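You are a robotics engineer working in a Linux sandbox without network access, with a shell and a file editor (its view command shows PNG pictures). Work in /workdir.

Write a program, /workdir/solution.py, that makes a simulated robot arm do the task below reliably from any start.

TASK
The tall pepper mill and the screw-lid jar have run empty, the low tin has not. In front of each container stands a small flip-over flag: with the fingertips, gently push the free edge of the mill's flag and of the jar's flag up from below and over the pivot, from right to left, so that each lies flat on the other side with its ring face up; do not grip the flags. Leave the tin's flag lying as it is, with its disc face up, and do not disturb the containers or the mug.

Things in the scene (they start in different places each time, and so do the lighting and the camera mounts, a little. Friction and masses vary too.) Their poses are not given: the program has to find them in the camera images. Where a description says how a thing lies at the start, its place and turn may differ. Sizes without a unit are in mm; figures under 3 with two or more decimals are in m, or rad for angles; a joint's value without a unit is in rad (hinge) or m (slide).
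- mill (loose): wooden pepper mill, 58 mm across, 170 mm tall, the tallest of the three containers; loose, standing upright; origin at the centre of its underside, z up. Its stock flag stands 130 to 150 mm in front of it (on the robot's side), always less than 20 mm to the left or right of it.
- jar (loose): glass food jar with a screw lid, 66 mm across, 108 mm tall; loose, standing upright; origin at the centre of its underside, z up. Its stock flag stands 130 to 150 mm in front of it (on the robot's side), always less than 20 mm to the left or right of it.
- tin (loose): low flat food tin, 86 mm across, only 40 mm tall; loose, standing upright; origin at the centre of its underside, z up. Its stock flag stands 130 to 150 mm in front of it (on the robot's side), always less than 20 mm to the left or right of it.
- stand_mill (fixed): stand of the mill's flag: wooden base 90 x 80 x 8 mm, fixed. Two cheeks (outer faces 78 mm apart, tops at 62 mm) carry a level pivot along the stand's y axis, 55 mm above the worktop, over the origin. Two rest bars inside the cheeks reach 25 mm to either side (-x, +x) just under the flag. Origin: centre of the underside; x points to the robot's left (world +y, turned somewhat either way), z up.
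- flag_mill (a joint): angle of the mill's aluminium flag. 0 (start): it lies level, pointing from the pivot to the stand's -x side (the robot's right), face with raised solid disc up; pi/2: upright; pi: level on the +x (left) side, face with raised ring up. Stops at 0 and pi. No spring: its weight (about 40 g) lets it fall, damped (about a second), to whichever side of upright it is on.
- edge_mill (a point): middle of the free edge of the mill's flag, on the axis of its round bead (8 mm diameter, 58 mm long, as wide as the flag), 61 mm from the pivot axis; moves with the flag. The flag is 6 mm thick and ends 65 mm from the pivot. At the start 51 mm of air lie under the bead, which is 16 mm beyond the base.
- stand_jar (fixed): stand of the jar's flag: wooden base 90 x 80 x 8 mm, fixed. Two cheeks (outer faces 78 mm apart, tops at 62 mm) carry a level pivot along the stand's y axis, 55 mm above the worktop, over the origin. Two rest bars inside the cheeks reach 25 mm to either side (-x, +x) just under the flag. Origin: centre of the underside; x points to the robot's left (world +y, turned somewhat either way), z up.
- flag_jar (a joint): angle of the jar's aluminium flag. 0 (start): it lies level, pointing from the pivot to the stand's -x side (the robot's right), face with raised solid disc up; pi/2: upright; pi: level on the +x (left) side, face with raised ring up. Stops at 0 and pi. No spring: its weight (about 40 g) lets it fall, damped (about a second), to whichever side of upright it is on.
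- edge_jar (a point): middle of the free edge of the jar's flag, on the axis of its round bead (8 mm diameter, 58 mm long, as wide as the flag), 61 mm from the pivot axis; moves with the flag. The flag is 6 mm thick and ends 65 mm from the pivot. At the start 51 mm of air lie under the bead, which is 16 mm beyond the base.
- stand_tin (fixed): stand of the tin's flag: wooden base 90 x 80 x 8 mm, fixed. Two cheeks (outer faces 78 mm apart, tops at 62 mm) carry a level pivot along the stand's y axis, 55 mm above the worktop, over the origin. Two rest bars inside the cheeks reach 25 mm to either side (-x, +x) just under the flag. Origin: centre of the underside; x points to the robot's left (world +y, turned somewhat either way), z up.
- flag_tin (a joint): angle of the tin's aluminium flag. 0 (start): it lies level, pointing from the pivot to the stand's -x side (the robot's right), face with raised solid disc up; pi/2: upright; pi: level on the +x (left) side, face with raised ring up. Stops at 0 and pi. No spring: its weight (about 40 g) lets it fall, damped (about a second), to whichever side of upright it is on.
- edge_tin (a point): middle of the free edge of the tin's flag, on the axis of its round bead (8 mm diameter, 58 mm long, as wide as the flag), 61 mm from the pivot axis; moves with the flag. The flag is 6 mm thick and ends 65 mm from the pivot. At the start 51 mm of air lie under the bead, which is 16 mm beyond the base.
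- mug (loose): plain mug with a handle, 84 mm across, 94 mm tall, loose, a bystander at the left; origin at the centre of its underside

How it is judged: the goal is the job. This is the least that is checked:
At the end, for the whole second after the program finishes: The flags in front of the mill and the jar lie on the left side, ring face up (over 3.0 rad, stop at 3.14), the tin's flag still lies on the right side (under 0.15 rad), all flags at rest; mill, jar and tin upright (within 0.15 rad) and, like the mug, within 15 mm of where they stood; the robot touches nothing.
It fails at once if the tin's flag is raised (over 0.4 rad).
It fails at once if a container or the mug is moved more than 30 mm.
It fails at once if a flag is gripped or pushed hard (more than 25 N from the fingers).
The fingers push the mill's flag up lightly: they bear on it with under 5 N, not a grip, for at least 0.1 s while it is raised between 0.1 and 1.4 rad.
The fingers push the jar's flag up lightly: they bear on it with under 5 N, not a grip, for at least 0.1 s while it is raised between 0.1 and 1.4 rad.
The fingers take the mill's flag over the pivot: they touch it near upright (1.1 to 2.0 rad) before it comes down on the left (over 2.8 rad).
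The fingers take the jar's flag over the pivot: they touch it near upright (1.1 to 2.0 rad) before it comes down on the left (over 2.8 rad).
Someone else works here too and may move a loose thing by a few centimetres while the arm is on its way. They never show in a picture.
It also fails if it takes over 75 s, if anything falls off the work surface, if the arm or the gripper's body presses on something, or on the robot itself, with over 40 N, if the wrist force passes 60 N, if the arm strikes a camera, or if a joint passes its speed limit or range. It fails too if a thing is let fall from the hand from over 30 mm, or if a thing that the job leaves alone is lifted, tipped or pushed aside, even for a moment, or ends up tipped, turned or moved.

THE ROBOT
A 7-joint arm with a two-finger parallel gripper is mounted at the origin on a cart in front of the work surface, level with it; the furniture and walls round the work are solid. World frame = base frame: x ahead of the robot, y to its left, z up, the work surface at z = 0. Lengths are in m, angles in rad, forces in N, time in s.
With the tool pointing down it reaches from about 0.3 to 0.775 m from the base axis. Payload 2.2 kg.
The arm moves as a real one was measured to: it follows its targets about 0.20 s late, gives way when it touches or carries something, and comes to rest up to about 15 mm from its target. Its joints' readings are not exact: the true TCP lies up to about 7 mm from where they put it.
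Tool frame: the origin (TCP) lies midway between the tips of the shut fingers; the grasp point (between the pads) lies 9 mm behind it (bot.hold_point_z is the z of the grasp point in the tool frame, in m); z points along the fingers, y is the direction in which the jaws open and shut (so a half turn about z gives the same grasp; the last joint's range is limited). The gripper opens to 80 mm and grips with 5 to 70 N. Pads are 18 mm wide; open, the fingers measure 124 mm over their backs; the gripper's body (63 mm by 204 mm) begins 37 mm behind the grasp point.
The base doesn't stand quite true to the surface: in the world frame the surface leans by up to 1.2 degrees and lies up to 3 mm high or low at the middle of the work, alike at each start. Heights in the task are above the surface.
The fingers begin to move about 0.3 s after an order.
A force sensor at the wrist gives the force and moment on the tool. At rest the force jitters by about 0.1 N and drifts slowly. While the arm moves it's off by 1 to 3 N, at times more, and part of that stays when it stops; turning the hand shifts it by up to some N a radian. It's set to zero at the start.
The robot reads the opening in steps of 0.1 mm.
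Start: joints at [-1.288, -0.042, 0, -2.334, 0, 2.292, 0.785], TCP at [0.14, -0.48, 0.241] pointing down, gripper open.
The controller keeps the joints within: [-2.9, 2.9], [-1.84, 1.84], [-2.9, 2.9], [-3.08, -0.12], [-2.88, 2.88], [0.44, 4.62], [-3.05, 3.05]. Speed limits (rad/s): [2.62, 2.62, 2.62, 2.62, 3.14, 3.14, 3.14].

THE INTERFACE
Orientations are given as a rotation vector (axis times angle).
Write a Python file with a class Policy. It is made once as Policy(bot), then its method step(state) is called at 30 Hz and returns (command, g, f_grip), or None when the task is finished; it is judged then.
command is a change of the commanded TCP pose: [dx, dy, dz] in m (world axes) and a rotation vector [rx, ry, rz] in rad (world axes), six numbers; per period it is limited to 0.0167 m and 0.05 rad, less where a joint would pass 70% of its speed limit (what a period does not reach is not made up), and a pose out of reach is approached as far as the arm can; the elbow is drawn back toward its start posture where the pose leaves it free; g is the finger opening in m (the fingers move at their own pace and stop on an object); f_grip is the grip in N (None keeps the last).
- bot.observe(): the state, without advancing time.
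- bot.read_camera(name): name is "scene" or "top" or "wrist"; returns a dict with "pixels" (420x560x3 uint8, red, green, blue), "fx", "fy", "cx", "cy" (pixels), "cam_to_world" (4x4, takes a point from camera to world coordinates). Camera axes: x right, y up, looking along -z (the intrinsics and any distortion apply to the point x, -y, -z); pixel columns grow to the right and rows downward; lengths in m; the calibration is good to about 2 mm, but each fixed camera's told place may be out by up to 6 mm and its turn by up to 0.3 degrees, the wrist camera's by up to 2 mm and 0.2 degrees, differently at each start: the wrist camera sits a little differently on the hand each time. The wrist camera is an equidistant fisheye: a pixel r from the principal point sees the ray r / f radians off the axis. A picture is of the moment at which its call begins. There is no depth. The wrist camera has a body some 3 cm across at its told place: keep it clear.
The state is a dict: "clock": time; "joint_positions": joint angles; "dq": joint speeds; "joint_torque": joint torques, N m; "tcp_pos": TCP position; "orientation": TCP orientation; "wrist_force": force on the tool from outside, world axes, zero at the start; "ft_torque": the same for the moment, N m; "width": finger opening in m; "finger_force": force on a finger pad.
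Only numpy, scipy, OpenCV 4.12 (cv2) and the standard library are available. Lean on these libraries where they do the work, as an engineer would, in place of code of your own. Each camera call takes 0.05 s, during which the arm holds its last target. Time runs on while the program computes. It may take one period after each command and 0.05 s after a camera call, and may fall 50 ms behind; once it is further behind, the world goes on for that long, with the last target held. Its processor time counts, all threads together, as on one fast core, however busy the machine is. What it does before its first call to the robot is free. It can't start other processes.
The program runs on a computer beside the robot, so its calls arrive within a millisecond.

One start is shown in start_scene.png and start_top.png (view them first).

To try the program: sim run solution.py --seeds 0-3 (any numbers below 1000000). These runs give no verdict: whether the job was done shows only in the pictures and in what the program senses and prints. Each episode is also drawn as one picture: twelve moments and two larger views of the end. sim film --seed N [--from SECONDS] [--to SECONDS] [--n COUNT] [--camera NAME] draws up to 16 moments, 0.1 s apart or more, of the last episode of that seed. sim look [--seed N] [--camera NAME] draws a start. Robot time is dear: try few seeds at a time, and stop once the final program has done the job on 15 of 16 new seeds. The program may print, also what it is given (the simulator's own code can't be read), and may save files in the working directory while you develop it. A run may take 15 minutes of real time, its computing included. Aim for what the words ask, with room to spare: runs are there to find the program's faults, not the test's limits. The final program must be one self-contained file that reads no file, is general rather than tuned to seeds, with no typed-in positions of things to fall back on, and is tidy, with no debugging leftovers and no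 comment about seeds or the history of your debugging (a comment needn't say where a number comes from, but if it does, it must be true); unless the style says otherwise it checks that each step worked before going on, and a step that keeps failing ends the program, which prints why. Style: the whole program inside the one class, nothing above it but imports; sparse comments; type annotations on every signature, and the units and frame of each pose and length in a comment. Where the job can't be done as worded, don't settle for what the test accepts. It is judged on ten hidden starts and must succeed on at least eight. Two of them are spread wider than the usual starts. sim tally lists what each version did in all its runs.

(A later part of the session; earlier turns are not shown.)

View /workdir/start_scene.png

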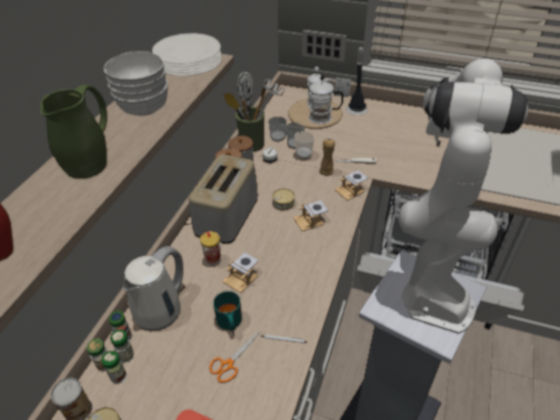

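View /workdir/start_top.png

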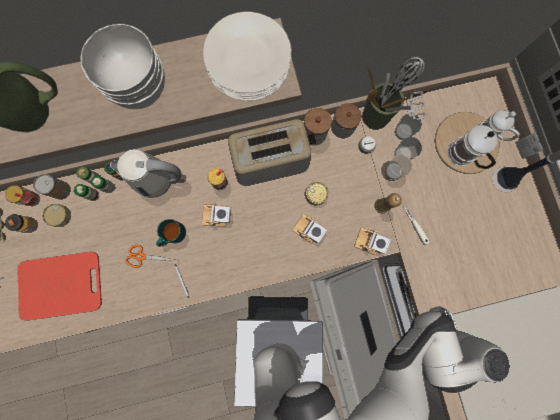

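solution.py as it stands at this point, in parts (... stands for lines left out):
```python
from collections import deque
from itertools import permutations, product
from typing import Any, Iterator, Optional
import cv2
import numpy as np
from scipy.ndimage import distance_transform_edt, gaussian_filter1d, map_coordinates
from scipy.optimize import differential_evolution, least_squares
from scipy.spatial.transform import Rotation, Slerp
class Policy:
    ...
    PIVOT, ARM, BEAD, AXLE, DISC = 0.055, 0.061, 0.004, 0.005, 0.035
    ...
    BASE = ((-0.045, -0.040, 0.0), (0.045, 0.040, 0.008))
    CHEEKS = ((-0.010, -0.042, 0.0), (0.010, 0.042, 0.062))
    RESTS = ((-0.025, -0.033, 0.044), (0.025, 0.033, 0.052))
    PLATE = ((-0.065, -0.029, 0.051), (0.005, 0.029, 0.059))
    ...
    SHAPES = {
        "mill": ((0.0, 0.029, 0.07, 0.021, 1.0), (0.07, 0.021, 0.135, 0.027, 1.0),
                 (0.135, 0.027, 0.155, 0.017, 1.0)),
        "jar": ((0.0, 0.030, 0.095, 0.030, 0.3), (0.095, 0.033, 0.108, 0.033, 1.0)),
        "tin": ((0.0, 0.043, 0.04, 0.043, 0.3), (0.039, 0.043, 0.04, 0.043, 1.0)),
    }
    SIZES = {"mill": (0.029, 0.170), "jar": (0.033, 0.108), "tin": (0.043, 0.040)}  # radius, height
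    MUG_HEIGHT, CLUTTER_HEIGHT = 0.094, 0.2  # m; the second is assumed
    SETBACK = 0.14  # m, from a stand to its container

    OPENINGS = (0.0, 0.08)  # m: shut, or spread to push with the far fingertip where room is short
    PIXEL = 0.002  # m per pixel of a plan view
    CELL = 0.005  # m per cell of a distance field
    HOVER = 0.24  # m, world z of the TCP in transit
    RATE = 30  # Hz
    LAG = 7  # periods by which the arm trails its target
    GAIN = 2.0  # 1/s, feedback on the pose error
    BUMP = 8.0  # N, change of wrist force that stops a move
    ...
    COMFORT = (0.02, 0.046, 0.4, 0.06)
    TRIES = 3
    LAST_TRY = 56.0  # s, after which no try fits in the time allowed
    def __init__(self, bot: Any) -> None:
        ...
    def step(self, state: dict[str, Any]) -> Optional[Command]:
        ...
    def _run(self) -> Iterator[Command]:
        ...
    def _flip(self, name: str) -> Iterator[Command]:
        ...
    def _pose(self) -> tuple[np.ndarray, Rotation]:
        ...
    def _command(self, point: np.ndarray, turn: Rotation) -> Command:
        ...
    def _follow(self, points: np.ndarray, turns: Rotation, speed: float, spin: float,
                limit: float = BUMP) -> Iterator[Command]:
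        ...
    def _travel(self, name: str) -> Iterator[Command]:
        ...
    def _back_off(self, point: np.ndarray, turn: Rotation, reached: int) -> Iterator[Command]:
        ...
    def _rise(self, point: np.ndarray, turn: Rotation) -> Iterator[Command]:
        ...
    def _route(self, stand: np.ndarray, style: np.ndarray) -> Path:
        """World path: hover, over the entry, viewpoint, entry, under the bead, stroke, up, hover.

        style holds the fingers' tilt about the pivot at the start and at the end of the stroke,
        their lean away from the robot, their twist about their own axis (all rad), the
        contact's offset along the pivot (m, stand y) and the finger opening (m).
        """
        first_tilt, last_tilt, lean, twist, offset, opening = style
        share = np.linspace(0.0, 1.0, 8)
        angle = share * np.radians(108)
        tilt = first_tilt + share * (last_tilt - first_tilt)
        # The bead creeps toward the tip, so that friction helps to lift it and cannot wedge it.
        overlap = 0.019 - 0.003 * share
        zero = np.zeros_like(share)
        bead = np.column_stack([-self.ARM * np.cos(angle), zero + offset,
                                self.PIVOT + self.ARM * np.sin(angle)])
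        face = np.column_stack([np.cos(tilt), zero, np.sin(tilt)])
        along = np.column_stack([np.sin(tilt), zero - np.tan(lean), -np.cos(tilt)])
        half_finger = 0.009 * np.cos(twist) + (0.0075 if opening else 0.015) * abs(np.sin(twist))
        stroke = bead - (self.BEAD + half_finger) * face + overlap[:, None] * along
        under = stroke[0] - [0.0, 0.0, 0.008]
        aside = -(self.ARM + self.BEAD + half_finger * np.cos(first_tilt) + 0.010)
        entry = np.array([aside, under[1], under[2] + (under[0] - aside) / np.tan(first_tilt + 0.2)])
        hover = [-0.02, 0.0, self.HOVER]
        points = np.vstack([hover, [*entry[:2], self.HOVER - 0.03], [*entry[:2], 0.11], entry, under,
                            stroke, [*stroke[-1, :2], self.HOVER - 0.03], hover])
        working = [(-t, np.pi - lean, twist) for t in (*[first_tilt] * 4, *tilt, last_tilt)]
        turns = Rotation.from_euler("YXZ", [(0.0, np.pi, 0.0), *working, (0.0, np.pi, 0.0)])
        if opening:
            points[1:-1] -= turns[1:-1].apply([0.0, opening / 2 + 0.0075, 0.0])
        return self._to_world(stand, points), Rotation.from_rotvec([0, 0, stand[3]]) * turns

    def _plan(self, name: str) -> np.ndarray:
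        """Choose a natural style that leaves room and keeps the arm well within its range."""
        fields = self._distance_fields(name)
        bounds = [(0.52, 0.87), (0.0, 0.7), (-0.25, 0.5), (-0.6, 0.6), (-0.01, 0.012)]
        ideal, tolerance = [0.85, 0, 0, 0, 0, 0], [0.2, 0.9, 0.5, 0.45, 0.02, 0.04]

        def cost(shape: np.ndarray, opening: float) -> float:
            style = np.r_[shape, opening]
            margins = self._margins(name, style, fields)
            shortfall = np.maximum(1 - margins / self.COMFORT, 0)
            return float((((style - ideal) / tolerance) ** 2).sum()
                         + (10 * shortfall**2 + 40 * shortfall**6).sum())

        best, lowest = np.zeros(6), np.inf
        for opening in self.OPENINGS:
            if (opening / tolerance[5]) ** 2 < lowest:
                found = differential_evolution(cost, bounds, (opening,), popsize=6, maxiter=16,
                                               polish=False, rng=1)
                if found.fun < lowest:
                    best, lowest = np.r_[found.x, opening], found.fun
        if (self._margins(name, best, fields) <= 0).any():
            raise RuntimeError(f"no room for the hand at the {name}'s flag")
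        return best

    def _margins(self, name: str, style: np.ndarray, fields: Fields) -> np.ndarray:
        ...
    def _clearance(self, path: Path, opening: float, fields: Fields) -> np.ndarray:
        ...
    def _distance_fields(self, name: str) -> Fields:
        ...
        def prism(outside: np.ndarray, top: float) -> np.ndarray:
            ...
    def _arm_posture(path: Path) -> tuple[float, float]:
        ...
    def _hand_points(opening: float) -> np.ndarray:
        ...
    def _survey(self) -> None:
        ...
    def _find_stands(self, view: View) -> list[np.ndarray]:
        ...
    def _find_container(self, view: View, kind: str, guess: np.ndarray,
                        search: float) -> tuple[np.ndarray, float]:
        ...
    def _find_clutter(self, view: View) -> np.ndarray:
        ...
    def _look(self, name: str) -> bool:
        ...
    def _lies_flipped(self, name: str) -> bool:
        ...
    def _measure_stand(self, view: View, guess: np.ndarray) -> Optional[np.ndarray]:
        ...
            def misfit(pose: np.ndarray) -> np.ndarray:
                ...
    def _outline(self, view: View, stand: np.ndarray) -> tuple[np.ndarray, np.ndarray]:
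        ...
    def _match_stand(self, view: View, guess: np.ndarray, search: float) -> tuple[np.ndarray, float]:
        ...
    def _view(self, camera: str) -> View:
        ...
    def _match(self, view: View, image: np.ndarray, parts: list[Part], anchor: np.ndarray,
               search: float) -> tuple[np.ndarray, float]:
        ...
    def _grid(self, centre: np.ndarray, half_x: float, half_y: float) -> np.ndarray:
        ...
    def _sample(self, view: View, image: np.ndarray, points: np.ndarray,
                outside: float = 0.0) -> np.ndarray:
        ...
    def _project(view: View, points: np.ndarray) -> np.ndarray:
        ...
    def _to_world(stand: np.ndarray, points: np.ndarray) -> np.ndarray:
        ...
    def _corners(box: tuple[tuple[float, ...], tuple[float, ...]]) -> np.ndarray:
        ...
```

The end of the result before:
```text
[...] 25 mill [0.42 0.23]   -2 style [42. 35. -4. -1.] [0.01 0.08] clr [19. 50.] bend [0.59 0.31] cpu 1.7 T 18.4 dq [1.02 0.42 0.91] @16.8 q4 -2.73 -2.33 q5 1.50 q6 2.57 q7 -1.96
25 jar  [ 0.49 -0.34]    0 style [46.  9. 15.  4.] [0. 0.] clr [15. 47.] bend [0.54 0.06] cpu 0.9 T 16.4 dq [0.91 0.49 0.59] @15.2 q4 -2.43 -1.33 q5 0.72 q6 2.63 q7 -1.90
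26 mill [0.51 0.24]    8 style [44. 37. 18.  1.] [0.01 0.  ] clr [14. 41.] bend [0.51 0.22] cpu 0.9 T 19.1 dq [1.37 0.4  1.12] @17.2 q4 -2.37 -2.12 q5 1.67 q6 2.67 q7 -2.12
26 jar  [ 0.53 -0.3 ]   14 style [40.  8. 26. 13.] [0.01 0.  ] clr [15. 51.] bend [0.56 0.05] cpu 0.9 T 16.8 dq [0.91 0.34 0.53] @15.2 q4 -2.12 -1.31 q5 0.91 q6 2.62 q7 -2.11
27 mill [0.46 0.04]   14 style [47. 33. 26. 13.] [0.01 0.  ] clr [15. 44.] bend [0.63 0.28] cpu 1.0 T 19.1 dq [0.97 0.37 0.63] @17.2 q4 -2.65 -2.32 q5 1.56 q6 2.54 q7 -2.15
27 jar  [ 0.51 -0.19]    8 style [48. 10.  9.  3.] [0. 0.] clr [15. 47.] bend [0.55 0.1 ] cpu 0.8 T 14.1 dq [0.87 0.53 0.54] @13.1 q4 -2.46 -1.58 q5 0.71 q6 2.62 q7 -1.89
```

```bash
cd /workdir; cat > dbg.py <<'E'
import pickle,numpy as np,sys
from solution import Policy
np.set_printoptions(precision=3,suppress=True,linewidth=200)
for k in (14,18):
    p=Policy(None);p.stands,p.containers,p.clutter=pickle.load(open('d/lay.pkl','rb'))[k]
    print(p.stands,p.containers)
    for op in (0.,.08):
        p.OPENINGS=(op,);B={}
        def tr(fr,ev,arg):
            if ev=='return' and fr.f_code.co_name=='_plan': B.update(fr.f_locals)
        sys.setprofile(tr)
        try:p._plan('mill')
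        except RuntimeError: pass
        sys.setprofile(None)
        st=B['best'];print(k,np.degrees(st[:4]),st[4:],B['lowest'],p._margins('mill',st,B['fields']))
        P,R=p._route(p.stands['mill'],st);c,D=B['fields']
        cl=p.hands[op]@R.as_matrix().transpose(0,2,1)+P[:,None]
        ix=np.ravel_multi_index(np.rint((cl.reshape(-1,3)-c)/p.CELL).astype(int).T,D.shape[1:],mode='clip')
        for d in D.reshape(2,-1)[:,ix].reshape(2,len(P),-1):
            i,j=np.unravel_index(d.argmin(),d.shape);print('   ',d.min(1),i,p.hands[op][j],cl[i,j])
E
python3 dbg.py
```

```text
{'jar': array([0.477, 0.063, 0.   , 1.536]), 'mill': array([0.55 , 0.21 , 0.   , 1.745]), 'tin': array([ 0.475, -0.338,  0.   ,  1.955])} {'jar': array([0.616, 0.042, 0.   ]), 'mill': array([0.684, 0.22 , 0.   ]), 'tin': array([ 0.603, -0.318,  0.   ])}
14 [31.277 11.947  2.866  4.535] [0.005 0.   ] 209.5081168142513 [ 0.002 -0.012  0.403  0.196]
    [0.178 0.153 0.069 0.008 0.002 0.004 0.021 0.029 0.031 0.032 0.033 0.033 0.028 0.148 0.178] 4 [-0.032 -0.102 -0.046] [0.459 0.089 0.046]
    [ 0.085  0.037 -0.005 -0.008 -0.008 -0.005 -0.005 -0.005 -0.005  0.005  0.005  0.006  0.01   0.053  0.085] 3 [-0.032  0.042 -0.081] [0.608 0.062 0.098]
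14 [31.926 37.5   26.101 31.874] [0.011 0.08 ] 74.84835058289366 [ 0.009 -0.002  0.302  0.196]
    [0.178 0.143 0.054 0.009 0.009 0.012 0.024 0.023 0.026 0.029 0.024 0.023 0.023 0.143 0.178] 4 [-0.032  0.03  -0.069] [0.508 0.097 0.054]
    [0.067 0.086 0.018 0.002 0.014 0.014 0.016 0.02  0.027 0.038 0.04  0.026 0.008 0.094 0.067] 3 [-0.01   0.102 -0.046] [0.59  0.067 0.075]
{'tin': array([ 0.568, -0.153,  0.   ,  1.501]), 'jar': array([0.47 , 0.08 , 0.   , 1.745]), 'mill': array([0.562, 0.299, 0.   , 1.676])} {'tin': array([ 0.701, -0.178,  0.   ]), 'jar': array([0.6  , 0.096, 0.   ]), 'mill': array([0.701, 0.266, 0.   ])}
18 [ 32.238  35.157  13.087 -19.804] [0.011 0.   ] 20.616214348425043 [0.01  0.011 0.333 0.153]
    [0.178 0.139 0.05  0.011 0.01  0.015 0.029 0.027 0.027 0.029 0.026 0.023 0.018 0.138 0.178] 4 [-0.009 -0.015  0.   ] [0.553 0.222 0.012]
    [0.114 0.069 0.016 0.015 0.018 0.018 0.022 0.025 0.028 0.022 0.021 0.02  0.023 0.101 0.114] 3 [-0.032  0.102 -0.104] [0.651 0.158 0.152]
18 [29.8    4.052 -9.625  1.023] [0.002 0.08 ] 19.98575584124243 [0.02  0.011 0.645 0.153]
    [0.178 0.163 0.08  0.04  0.02  0.025 0.029 0.028 0.031 0.034 0.033 0.033 0.033 0.148 0.178] 4 [-0.009  0.04   0.   ] [0.557 0.227 0.021]
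    [0.086 0.044 0.02  0.015 0.016 0.016 0.025 0.029 0.036 0.04  0.04  0.04  0.043 0.091 0.086] 3 [-0.032  0.054 -0.104] [0.597 0.141 0.119]
```

```bash
cd /workdir; python3 - <<'E'
s=open('solution.py').read()
def rep(a,b):
    global s
    assert s.count(a)==1,a
    s=s.replace(a,b)
def between(a,b,new):
    global s
    i=s.index(a);j=s.index(b,i);s=s[:i]+new+s[j:]
between("        half_finger = ","        return self._to_world(stand, points)",'''        working = [(-t, np.pi - lean, twist) for t in (*[first_tilt] * 4, *tilt, last_tilt)]
        turns = Rotation.from_euler("YXZ", [(0.0, np.pi, 0.0), *working, (0.0, np.pi, 0.0)])
        # The pushing tip's corners (tool frame); a twist brings one of them to the fore.
        sides = (opening / 2, opening / 2 + self.TIP[1]) if opening else (-self.TIP[1], self.TIP[1])
        corners = np.array(list(product((-self.TIP[0], self.TIP[0]), sides, [0.0])))
        leading = [self.TIP[0], np.interp(-twist, (-0.15, 0.15), sides), 0.0]
        stroke = bead - self.BEAD * face + overlap[:, None] * along - turns[5:-2].apply(leading)
        under = stroke[0] - [0.0, 0.0, 0.005 / np.sin(first_tilt)]
        aside = self.PLATE[0][0] - 0.009 - turns[4].apply(corners)[:, 0].max()
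        entry = under + (aside - under[0]) * np.array([1.0, 0.0, -1 / np.tan(first_tilt + 0.2)])
        hover = [-0.02, 0.0, self.HOVER]
        points = np.vstack([hover, [*entry[:2], self.HOVER - 0.03], [*entry[:2], 0.11], entry, under,
                            stroke, [*stroke[-1, :2], self.HOVER - 0.03], hover])
''')
rep("    OPENINGS =","    TIP = (0.009, 0.015)  # m: a fingertip's half width (tool x) and thickness (tool y)\n    OPENINGS =")
rep("[(0.52, 0.87), (0.0, 0.7), (-0.25, 0.5), (-0.6, 0.6), (-0.01, 0.012)]","[(0.45, 0.87), (0.0, 0.7), (-0.25, 0.75), (-0.7, 1.0), (-0.012, 0.014)]")
rep("popsize=6, maxiter=16","popsize=7, maxiter=20")
open('solution.py','w').write(s)
E
python3 - <<'E'
import sys;sys.path.insert(0,'/workdir')
import numpy as np
from scipy.spatial.transform import Rotation as R
r=R.from_euler("YXZ",(0,np.pi,.4));print(r.apply([[.009,.015,0],[.009,-.015,0]]))
E
python3 dbg.py;OMP_NUM_THREADS=1 python3 plan.py
```

```text
[[ 2.44827381e-03 -1.73206800e-02  2.12117153e-18]
 [ 1.41308241e-02  1.03111498e-02 -1.26275166e-18]]
{'jar': array([0.477, 0.063, 0.   , 1.536]), 'mill': array([0.55 , 0.21 , 0.   , 1.745]), 'tin': array([ 0.475, -0.338,  0.   ,  1.955])} {'jar': array([0.616, 0.042, 0.   ]), 'mill': array([0.684, 0.22 , 0.   ]), 'tin': array([ 0.603, -0.318,  0.   ])}
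14 [27.806 30.934 10.821  2.989] [0.004 0.   ] 165.47393858811142 [ 0.002 -0.009  0.388  0.196]
    [0.178 0.155 0.058 0.002 0.002 0.004 0.011 0.023 0.029 0.03  0.027 0.028 0.023 0.143 0.178] 4 [-0.032 -0.102 -0.057] [0.462 0.089 0.043]
    [ 0.085  0.051 -0.005 -0.005 -0.005 -0.005 -0.005 -0.005 -0.005 -0.005  0.005  0.005  0.008  0.047  0.085] 2 [ 0.011  0.102 -0.057] [0.662 0.114 0.179]
14 [26.286 34.964 22.874 39.905] [0.014 0.08 ] 55.40533627686047 [0.012 0.002 0.231 0.196]
    [0.178 0.147 0.055 0.014 0.012 0.017 0.019 0.023 0.029 0.029 0.024 0.023 0.023 0.133 0.178] 4 [-0.032  0.054 -0.081] [0.521 0.081 0.068]
    [0.067 0.091 0.024 0.006 0.017 0.017 0.019 0.024 0.031 0.042 0.037 0.026 0.015 0.091 0.067] 3 [ 0.     0.102 -0.081] [0.579 0.057 0.108]
{'tin': array([ 0.568, -0.153,  0.   ,  1.501]), 'jar': array([0.47 , 0.08 , 0.   , 1.745]), 'mill': array([0.562, 0.299, 0.   , 1.676])} {'tin': array([ 0.701, -0.178,  0.   ]), 'jar': array([0.6  , 0.096, 0.   ]), 'mill': array([0.701, 0.266, 0.   ])}
18 [ 27.154  28.342  11.186 -17.502] [0.013 0.   ] 13.009347258501451 [0.01  0.021 0.262 0.153]
    [0.178 0.15  0.06  0.02  0.01  0.02  0.029 0.026 0.025 0.028 0.026 0.023 0.018 0.138 0.178] 4 [-0.009 -0.015  0.   ] [0.538 0.219 0.009]
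    [0.114 0.075 0.027 0.025 0.026 0.028 0.034 0.038 0.036 0.034 0.03  0.03  0.036 0.106 0.114] 3 [-0.032  0.102 -0.104] [0.64  0.166 0.149]
18 [25.874 16.77  -1.673 -6.219] [0.013 0.08 ] 14.081816273505178 [0.015 0.019 0.424 0.153]
    [0.178 0.163 0.08  0.04  0.015 0.025 0.028 0.029 0.031 0.031 0.033 0.033 0.028 0.148 0.178] 4 [-0.009  0.04   0.   ] [0.546 0.223 0.017]
    [0.086 0.066 0.045 0.023 0.024 0.025 0.036 0.052 0.056 0.063 0.064 0.061 0.06  0.1   0.086] 3 [-0.032  0.066 -0.092] [0.585 0.151 0.114]
 0 jar  [ 0.5  -0.01]   32 style [33. 10.  7.  8.] [0.01 0.  ] clr [17. 34.] bend [0.56 0.16] cpu 2.0 T 17.2 dq [0.7  0.51 0.68] @16.1 q4 -2.39 -1.88 q5 0.57 q6 2.61 q7 -1.84
 0 mill [ 0.56 -0.17]    6 style [46. 19.  7. -8.] [0.01 0.  ] clr [15. 36.] bend [0.74 0.1 ] cpu 1.9 T 14.0 dq [0.66 0.55 0.73] @12.7 q4 -2.31 -1.57 q5 0.71 q6 2.42 q7 -2.02
 1 mill [0.48 0.21]    2 style [43. 36.  9. -9.] [0.01 0.  ] clr [15. 46.] bend [0.53 0.27] cpu 1.8 T 18.4 dq [1.26 0.47 1.2 ] @16.7 q4 -2.52 -2.29 q5 1.58 q6 2.65 q7 -2.23
 1 jar  [0.49 0.02]   -2 style [49. 29. 12.  3.] [0. 0.] clr [19. 45.] bend [0.54 0.26] cpu 2.3 T 14.8 dq [1.07 0.49 0.82] @13.1 q4 -2.49 -2.25 q5 1.29 q6 2.63 q7 -2.05
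 2 mill [0.54 0.2 ]  -18 style [ 46.  40.   3. -12.] [0.01 0.  ] clr [15. 35.] bend [0.51 0.21] cpu 1.5 T 18.9 dq [1.33 0.48 1.34] @6.4 q4 -2.48 -2.10 q5 1.76 q6 2.66 q7 -2.15
 2 jar  [ 0.54 -0.3 ]   -2 style [46.  9. 16.  3.] [0. 0.] clr [19. 58.] bend [0.53 0.06] cpu 1.4 T 15.8 dq [0.88 0.44 0.62] @14.6 q4 -2.10 -1.32 q5 0.80 q6 2.63 q7 -1.83
 3 jar  [0.56 0.32]  -14 style [47.  0. -6. -9.] [0.01 0.  ] clr [20. 40.] bend [0.54 0.14] cpu 1.5 T 18.2 dq [1.14 0.43 1.22] @7.4 q4 -2.33 -1.79 q5 1.57 q6 2.60 q7 -1.81
 3 mill [ 0.51 -0.12]    8 style [43. 16.  6. -8.] [0.01 0.  ] clr [15. 29.] bend [0.62 0.16] cpu 4.0 T 15.3 dq [0.7  0.58 0.84] @14.1 q4 -2.36 -1.83 q5 0.72 q6 2.55 q7 -2.11
 4 jar  [ 0.43 -0.15]    6 style [47. 19. 13.  2.] [0. 0.] clr [19. 45.] bend [0.55 0.19] cpu 2.0 T 17.4 dq [0.89 0.5  0.74] @16.0 q4 -2.53 -2.00 q5 0.84 q6 2.61 q7 -2.07
 4 mill [ 0.53 -0.35]   26 style [26.  2. 35. 30.] [0.01 0.  ] clr [15. 48.] bend [0.68 0.04] cpu 2.8 T 16.0 dq [0.71 0.24 0.72] @0.6 q4 -2.43 -1.19 q5 1.03 q6 2.50 q7 -2.24
 5 jar  [0.54 0.27]  -12 style [49.  0. -3. -7.] [0.01 0.  ] clr [19. 36.] bend [0.48 0.19] cpu 2.0 T 17.8 dq [1.1  0.48 1.15] @6.9 q4 -2.35 -1.99 q5 1.60 q6 2.65 q7 -1.93
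 5 mill [ 0.53 -0.03]   -8 style [43. 23.  6. -9.] [0.01 0.  ] clr [15. 35.] bend [0.53 0.24] cpu 1.9 T 14.8 dq [0.96 0.51 1.  ] @13.4 q4 -2.40 -2.00 q5 1.14 q6 2.63 q7 -2.10
 6 mill [0.45 0.28]   -6 style [50. 35.  0. -8.] [0.01 0.  ] clr [15. 30.] bend [0.48 0.26] cpu 2.3 T 19.0 dq [1.31 0.54 1.28] @17.3 q4 -2.61 -2.27 q5 1.75 q6 2.69 q7 -2.16
 6 jar  [ 0.45 -0.32]   18 style [45.  6. 23.  9.] [0. 0.] clr [20. 48.] bend [0.55 0.06] cpu 1.3 T 16.9 dq [0.94 0.52 0.7 ] @15.4 q4 -2.27 -1.32 q5 0.80 q6 2.62 q7 -2.25
 7 mill [0.55 0.25]    4 style [48. 35. 11. -3.] [0.01 0.  ] clr [15. 30.] bend [0.52 0.19] cpu 1.5 T 19.0 dq [1.21 0.42 1.05] @17.2 q4 -2.33 -1.99 q5 1.53 q6 2.65 q7 -2.01
 7 jar  [ 0.53 -0.32]    4 style [42. 10. 21.  7.] [0. 0.] clr [20. 52.] bend [0.55 0.05] cpu 2.1 T 16.5 dq [0.93 0.38 0.57] @15.0 q4 -2.05 -1.29 q5 0.79 q6 2.62 q7 -1.92
 8 jar  [0.39 0.25]   24 style [47. 33. 14.  2.] [0. 0.] clr [19. 49.] bend [0.55 0.29] cpu 1.9 T 18.7 dq [1.14 0.47 0.9 ] @17.0 q4 -2.58 -2.33 q5 1.44 q6 2.62 q7 -2.14
 8 mill [ 0.46 -0.33]   -6 style [48. 35. 23. 15.] [0.01 0.  ] clr [20. 45.] bend [0.92 0.1 ] cpu 1.9 T 18.1 dq [0.62 0.34 0.31] @16.3 q4 -2.45 -1.60 q5 0.99 q6 2.31 q7 -1.81
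 9 mill [0.54 0.23]    0 style [32. 40.  5. -6.] [0.01 0.  ] clr [15. 39.] bend [0.56 0.2 ] cpu 4.0 T 18.5 dq [1.04 0.32 1.13] @6.3 q4 -2.33 -2.05 q5 1.33 q6 2.64 q7 -1.78
 9 jar  [0.49 0.04]  -30 style [48. 40.  9.  6.] [0.01 0.  ] clr [18. 40.] bend [0.48 0.3 ] cpu 1.5 T 15.2 dq [1.5  0.5  1.24] @13.4 q4 -2.66 -2.05 q5 1.89 q6 2.70 q7 -2.07
10 jar  [ 0.48 -0.03]   12 style [46. 16.  7. -9.] [0.01 0.  ] clr [15. 43.] bend [0.52 0.21] cpu 1.9 T 17.3 dq [0.79 0.55 0.92] @16.0 q4 -2.50 -2.06 q5 0.83 q6 2.65 q7 -2.17
10 mill [ 0.48 -0.29]   -2 style [47. 31. 16. 15.] [0. 0.] clr [19. 46.] bend [0.89 0.1 ] cpu 1.7 T 15.6 dq [0.59 0.4  0.27] @13.9 q4 -2.36 -1.57 q5 0.83 q6 2.30 q7 -1.72
11 jar  [0.53 0.23]    8 style [39. 37. 18. -0.] [0.01 0.  ] clr [15. 34.] bend [0.51 0.21] cpu 3.9 T 18.9 dq [1.36 0.41 1.13] @17.1 q4 -2.33 -2.07 q5 1.63 q6 2.67 q7 -2.13
11 mill [ 0.57 -0.23]  -10 style [49. 35. 21. 15.] [0. 0.] clr [20. 45.] bend [0.78 0.11] cpu 1.5 T 17.2 dq [0.72 0.23 0.32] @15.2 q4 -2.07 -1.63 q5 1.11 q6 2.39 q7 -1.67
12 mill [ 0.5 -0.1]    0 style [43. 19. 10. -8.] [0.01 0.  ] clr [15. 45.] bend [0.52 0.21] cpu 1.5 T 17.0 dq [0.93 0.51 0.96] @15.7 q4 -2.45 -2.09 q5 0.94 q6 2.64 q7 -2.15
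12 jar  [ 0.59 -0.25]   12 style [47. 10. 19. 16.] [0.01 0.08] clr [19. 47.] bend [0.53 0.06] cpu 4.4 T 14.4 dq [0.8  0.42 0.63] @0.5 q4 -2.29 -1.32 q5 0.78 q6 2.63 q7 -1.78
13 mill [0.54 0.26]   16 style [34. 15.  2.  5.] [0.01 0.08] clr [20. 40.] bend [0.53 0.18] cpu 3.8 T 17.6 dq [0.9  0.36 0.7 ] @16.5 q4 -2.33 -1.98 q5 0.99 q6 2.63 q7 -1.60
13 jar  [0.49 0.01]  -12 style [47. 32.  7. -0.] [0. 0.] clr [19. 47.] bend [0.56 0.28] cpu 1.8 T 15.1 dq [1.08 0.53 0.91] @13.5 q4 -2.49 -1.98 q5 1.36 q6 2.61 q7 -2.05
14 mill [0.55 0.21]   10 style [26. 35. 23. 40.] [0.01 0.08] clr [12.  6.] bend [0.38 0.2 ] cpu 3.9 T 20.5 dq [1.09 0.32 0.57] @17.8 q4 -2.43 -2.03 q5 1.84 q6 2.80 q7 -1.63
14 jar  [0.48 0.06]   -2 style [49. 33. 16.  4.] [0.01 0.  ] clr [19. 46.] bend [0.52 0.29] cpu 2.3 T 14.9 dq [1.22 0.49 0.95] @13.2 q4 -2.57 -2.03 q5 1.51 q6 2.65 q7 -2.15
15 jar  [0.51 0.23]    0 style [49.  2.  1. -5.] [0.01 0.  ] clr [19. 38.] bend [0.46 0.23] cpu 1.7 T 17.3 dq [0.89 0.49 0.93] @6.4 q4 -2.36 -2.17 q5 1.39 q6 2.68 q7 -1.97
15 mill [ 0.51 -0.38]  -16 style [48. 31. 18. 15.] [0. 0.] clr [20. 45.] bend [0.87 0.06] cpu 1.4 T 17.8 dq [0.62 0.28 0.37] @16.0 q4 -2.17 -1.35 q5 0.92 q6 2.30 q7 -1.58
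16 jar  [0.5  0.18]   20 style [30. 20.  6. -5.] [0. 0.] clr [15. 40.] bend [0.54 0.24] cpu 2.6 T 17.1 dq [0.96 0.39 0.91] @15.8 q4 -2.37 -2.20 q5 0.93 q6 2.63 q7 -1.90
16 mill [ 0.44 -0.09]  -18 style [ 33.  35.   4. -13.] [0.01 0.  ] clr [13. 41.] bend [0.65 0.32] cpu 4.6 T 15.1 dq [0.76 0.49 1.05] @2.9 q4 -2.62 -2.24 q5 1.17 q6 2.49 q7 -2.24
17 mill [0.57 0.24]   12 style [48. 29.  8.  7.] [0.01 0.08] clr [19. 30.] bend [0.55 0.17] cpu 2.9 T 18.7 dq [1.06 0.36 0.73] @17.0 q4 -2.33 -1.91 q5 1.28 q6 2.61 q7 -1.79
17 jar  [ 0.62 -0.28]   -8 style [47.  1.  7.  6.] [0.   0.08] clr [20. 50.] bend [0.55 0.06] cpu 3.1 T 15.5 dq [0.43 0.7  0.27] @14.4 q4 -1.99 -1.34 q5 0.77 q6 2.62 q7 -1.64
18 mill [0.56 0.3 ]    6 style [ 27.  28.  11. -18.] [0.01 0.  ] clr [10. 25.] bend [0.41 0.15] cpu 3.7 T 18.9 dq [1.17 0.51 1.45] @7.0 q4 -2.33 -1.85 q5 1.24 q6 2.82 q7 -1.95
18 jar  [0.47 0.08]   10 style [49. 29. 19.  6.] [0. 0.] clr [19. 47.] bend [0.52 0.26] cpu 2.0 T 15.3 dq [1.15 0.46 0.84] @13.5 q4 -2.55 -1.85 q5 1.40 q6 2.65 q7 -2.11
19 jar  [0.43 0.3 ]  -28 style [ 46.  40. -13.  -9.] [0.01 0.  ] clr [20. 40.] bend [0.51 0.27] cpu 1.5 T 19.5 dq [1.46 0.49 1.48] @17.6 q4 -2.74 -2.31 q5 2.02 q6 2.70 q7 -2.01
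19 mill [ 0.44 -0.02]   -4 style [ 43.  32.   7. -12.] [0.01 0.  ] clr [15. 40.] bend [0.65 0.3 ] cpu 1.4 T 15.5 dq [0.77 0.59 0.91] @3.3 q4 -2.64 -2.31 q5 1.15 q6 2.52 q7 -2.31
20 mill [0.42 0.31]   -4 style [50.  3. -9. -4.] [0.01 0.08] clr [20. 46.] bend [0.52 0.27] cpu 4.6 T 18.2 dq [0.9  0.52 0.99] @6.9 q4 -2.67 -2.31 q5 1.59 q6 2.64 q7 -1.98
20 jar  [ 0.5  -0.31]   -2 style [49.  5.  8.  1.] [0. 0.] clr [19. 47.] bend [0.55 0.06] cpu 1.4 T 16.2 dq [0.78 0.56 0.54] @15.3 q4 -2.31 -1.33 q5 0.68 q6 2.62 q7 -1.86
21 jar  [0.5  0.28]  -30 style [48.  3. -9. -8.] [0.01 0.  ] clr [18. 31.] bend [0.4  0.21] cpu 2.9 T 17.9 dq [1.48 0.52 1.53] @7.0 q4 -2.58 -2.09 q5 2.01 q6 2.76 q7 -2.01
21 mill [ 0.46 -0.05]  -34 style [48. 34. -4. -8.] [0.01 0.  ] clr [19. 38.] bend [0.63 0.32] cpu 1.9 T 15.8 dq [0.88 0.6  0.99] @3.5 q4 -2.64 -2.12 q5 1.40 q6 2.54 q7 -2.12
22 mill [0.5  0.21]   10 style [39. 31.  9. -8.] [0.01 0.  ] clr [15. 38.] bend [0.54 0.24] cpu 1.7 T 18.2 dq [1.11 0.42 1.06] @16.6 q4 -2.38 -2.19 q5 1.32 q6 2.63 q7 -2.09
22 jar  [ 0.44 -0.06]   -2 style [ 39.  16.   0. -19.] [0.01 0.  ] clr [15. 37.] bend [0.53 0.28] cpu 2.1 T 14.7 dq [0.56 0.58 0.89] @2.9 q4 -2.63 -2.19 q5 0.85 q6 2.63 q7 -2.30
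23 mill [0.57 0.3 ]    4 style [49.  1.  1.  1.] [0.01 0.08] clr [18. 40.] bend [0.51 0.15] cpu 2.7 T 18.2 dq [0.92 0.41 0.85] @7.1 q4 -2.33 -1.83 q5 1.38 q6 2.63 q7 -1.78
23 jar  [ 0.46 -0.1 ]   -6 style [50. 23.  7. -7.] [0.01 0.  ] clr [15. 46.] bend [0.56 0.24] cpu 1.3 T 15.6 dq [0.83 0.58 0.87] @14.2 q4 -2.56 -1.83 q5 1.00 q6 2.61 q7 -2.19
24 mill [0.42 0.3 ]  -22 style [ 49.  38. -11.  -9.] [0.01 0.  ] clr [19. 27.] bend [0.53 0.28] cpu 2.8 T 19.4 dq [1.33 0.55 1.37] @7.0 q4 -2.74 -2.33 q5 1.95 q6 2.65 q7 -2.08
24 jar  [0.45 0.08]   -4 style [48. 35. 16.  4.] [0. 0.] clr [19. 47.] bend [0.52 0.31] cpu 1.5 T 15.3 dq [1.28 0.52 1.02] @13.5 q4 -2.61 -2.33 q5 1.65 q6 2.65 q7 -2.19
25 mill [0.42 0.23]   -2 style [43. 31. -5. -4.] [0.01 0.08] clr [20. 50.] bend [0.54 0.31] cpu 2.8 T 18.1 dq [1.01 0.45 0.95] @16.6 q4 -2.73 -2.33 q5 1.49 q6 2.63 q7 -2.02
25 jar  [ 0.49 -0.34]    0 style [46. 10. 17.  4.] [0. 0.] clr [19. 47.] bend [0.56 0.06] cpu 1.3 T 16.4 dq [0.92 0.47 0.59] @15.2 q4 -2.43 -1.33 q5 0.75 q6 2.61 q7 -1.91
26 mill [0.51 0.24]    8 style [49.  9.  0. -9.] [0.01 0.  ] clr [15. 38.] bend [0.53 0.22] cpu 1.5 T 17.6 dq [0.78 0.49 0.86] @6.4 q4 -2.33 -2.12 q5 1.21 q6 2.63 q7 -1.99
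26 jar  [ 0.53 -0.3 ]   14 style [40.  8. 25. 13.] [0.01 0.  ] clr [20. 47.] bend [0.56 0.05] cpu 1.8 T 16.7 dq [0.9  0.37 0.53] @15.0 q4 -2.12 -1.26 q5 0.86 q6 2.61 q7 -2.07
27 mill [0.46 0.04]   14 style [47. 21.  5. -9.] [0.01 0.  ] clr [15. 38.] bend [0.56 0.25] cpu 1.5 T 17.5 dq [0.73 0.55 0.86] @16.2 q4 -2.59 -2.21 q5 0.91 q6 2.60 q7 -2.20
27 jar  [ 0.51 -0.19]    8 style [49. 12. 13.  3.] [-0.  0.] clr [19. 50.] bend [0.54 0.1 ] cpu 1.6 T 14.3 dq [0.92 0.5  0.59] @13.2 q4 -2.46 -1.59 q5 0.77 q6 2.62 q7 -1.91

/workdir/solution.py:221: RuntimeWarning: divide by zero encountered in scalar divide
  under = stroke[0] - [0.0, 0.0, 0.005 / np.sin(first_tilt)]
/workdir/solution.py:580: RuntimeWarning: invalid value encountered in matmul
  return np.asarray(points) @ np.array([[c, s, 0], [-s, c, 0], [0, 0, 1]]) + stand[:3]
/workdir/solution.py:221: RuntimeWarning: divide by zero encountered in scalar divide
  under = stroke[0] - [0.0, 0.0, 0.005 / np.sin(first_tilt)]
/workdir/solution.py:580: RuntimeWarning: invalid value encountered in matmul
  return np.asarray(points) @ np.array([[c, s, 0], [-s, c, 0], [0, 0, 1]]) + stand[:3]
/workdir/solution.py:221: RuntimeWarning: divide by zero encountered in scalar divide
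  under = stroke[0] - [0.0, 0.0, 0.005 / np.sin(first_tilt)]
/workdir/solution.py:580: RuntimeWarning: invalid value encountered in matmul
  return np.asarray(points) @ np.array([[c, s, 0], [-s, c, 0], [0, 0, 1]]) + stand[:3]
/workdir/solution.py:221: RuntimeWarning: divide by zero encountered in scalar divide
  under = stroke[0] - [0.0, 0.0, 0.005 / np.sin(first_tilt)]
/workdir/solution.py:580: RuntimeWarning: invalid value encountered in matmul
  return np.asarray(points) @ np.array([[c, s, 0], [-s, c, 0], [0, 0, 1]]) + stand[:3]
```

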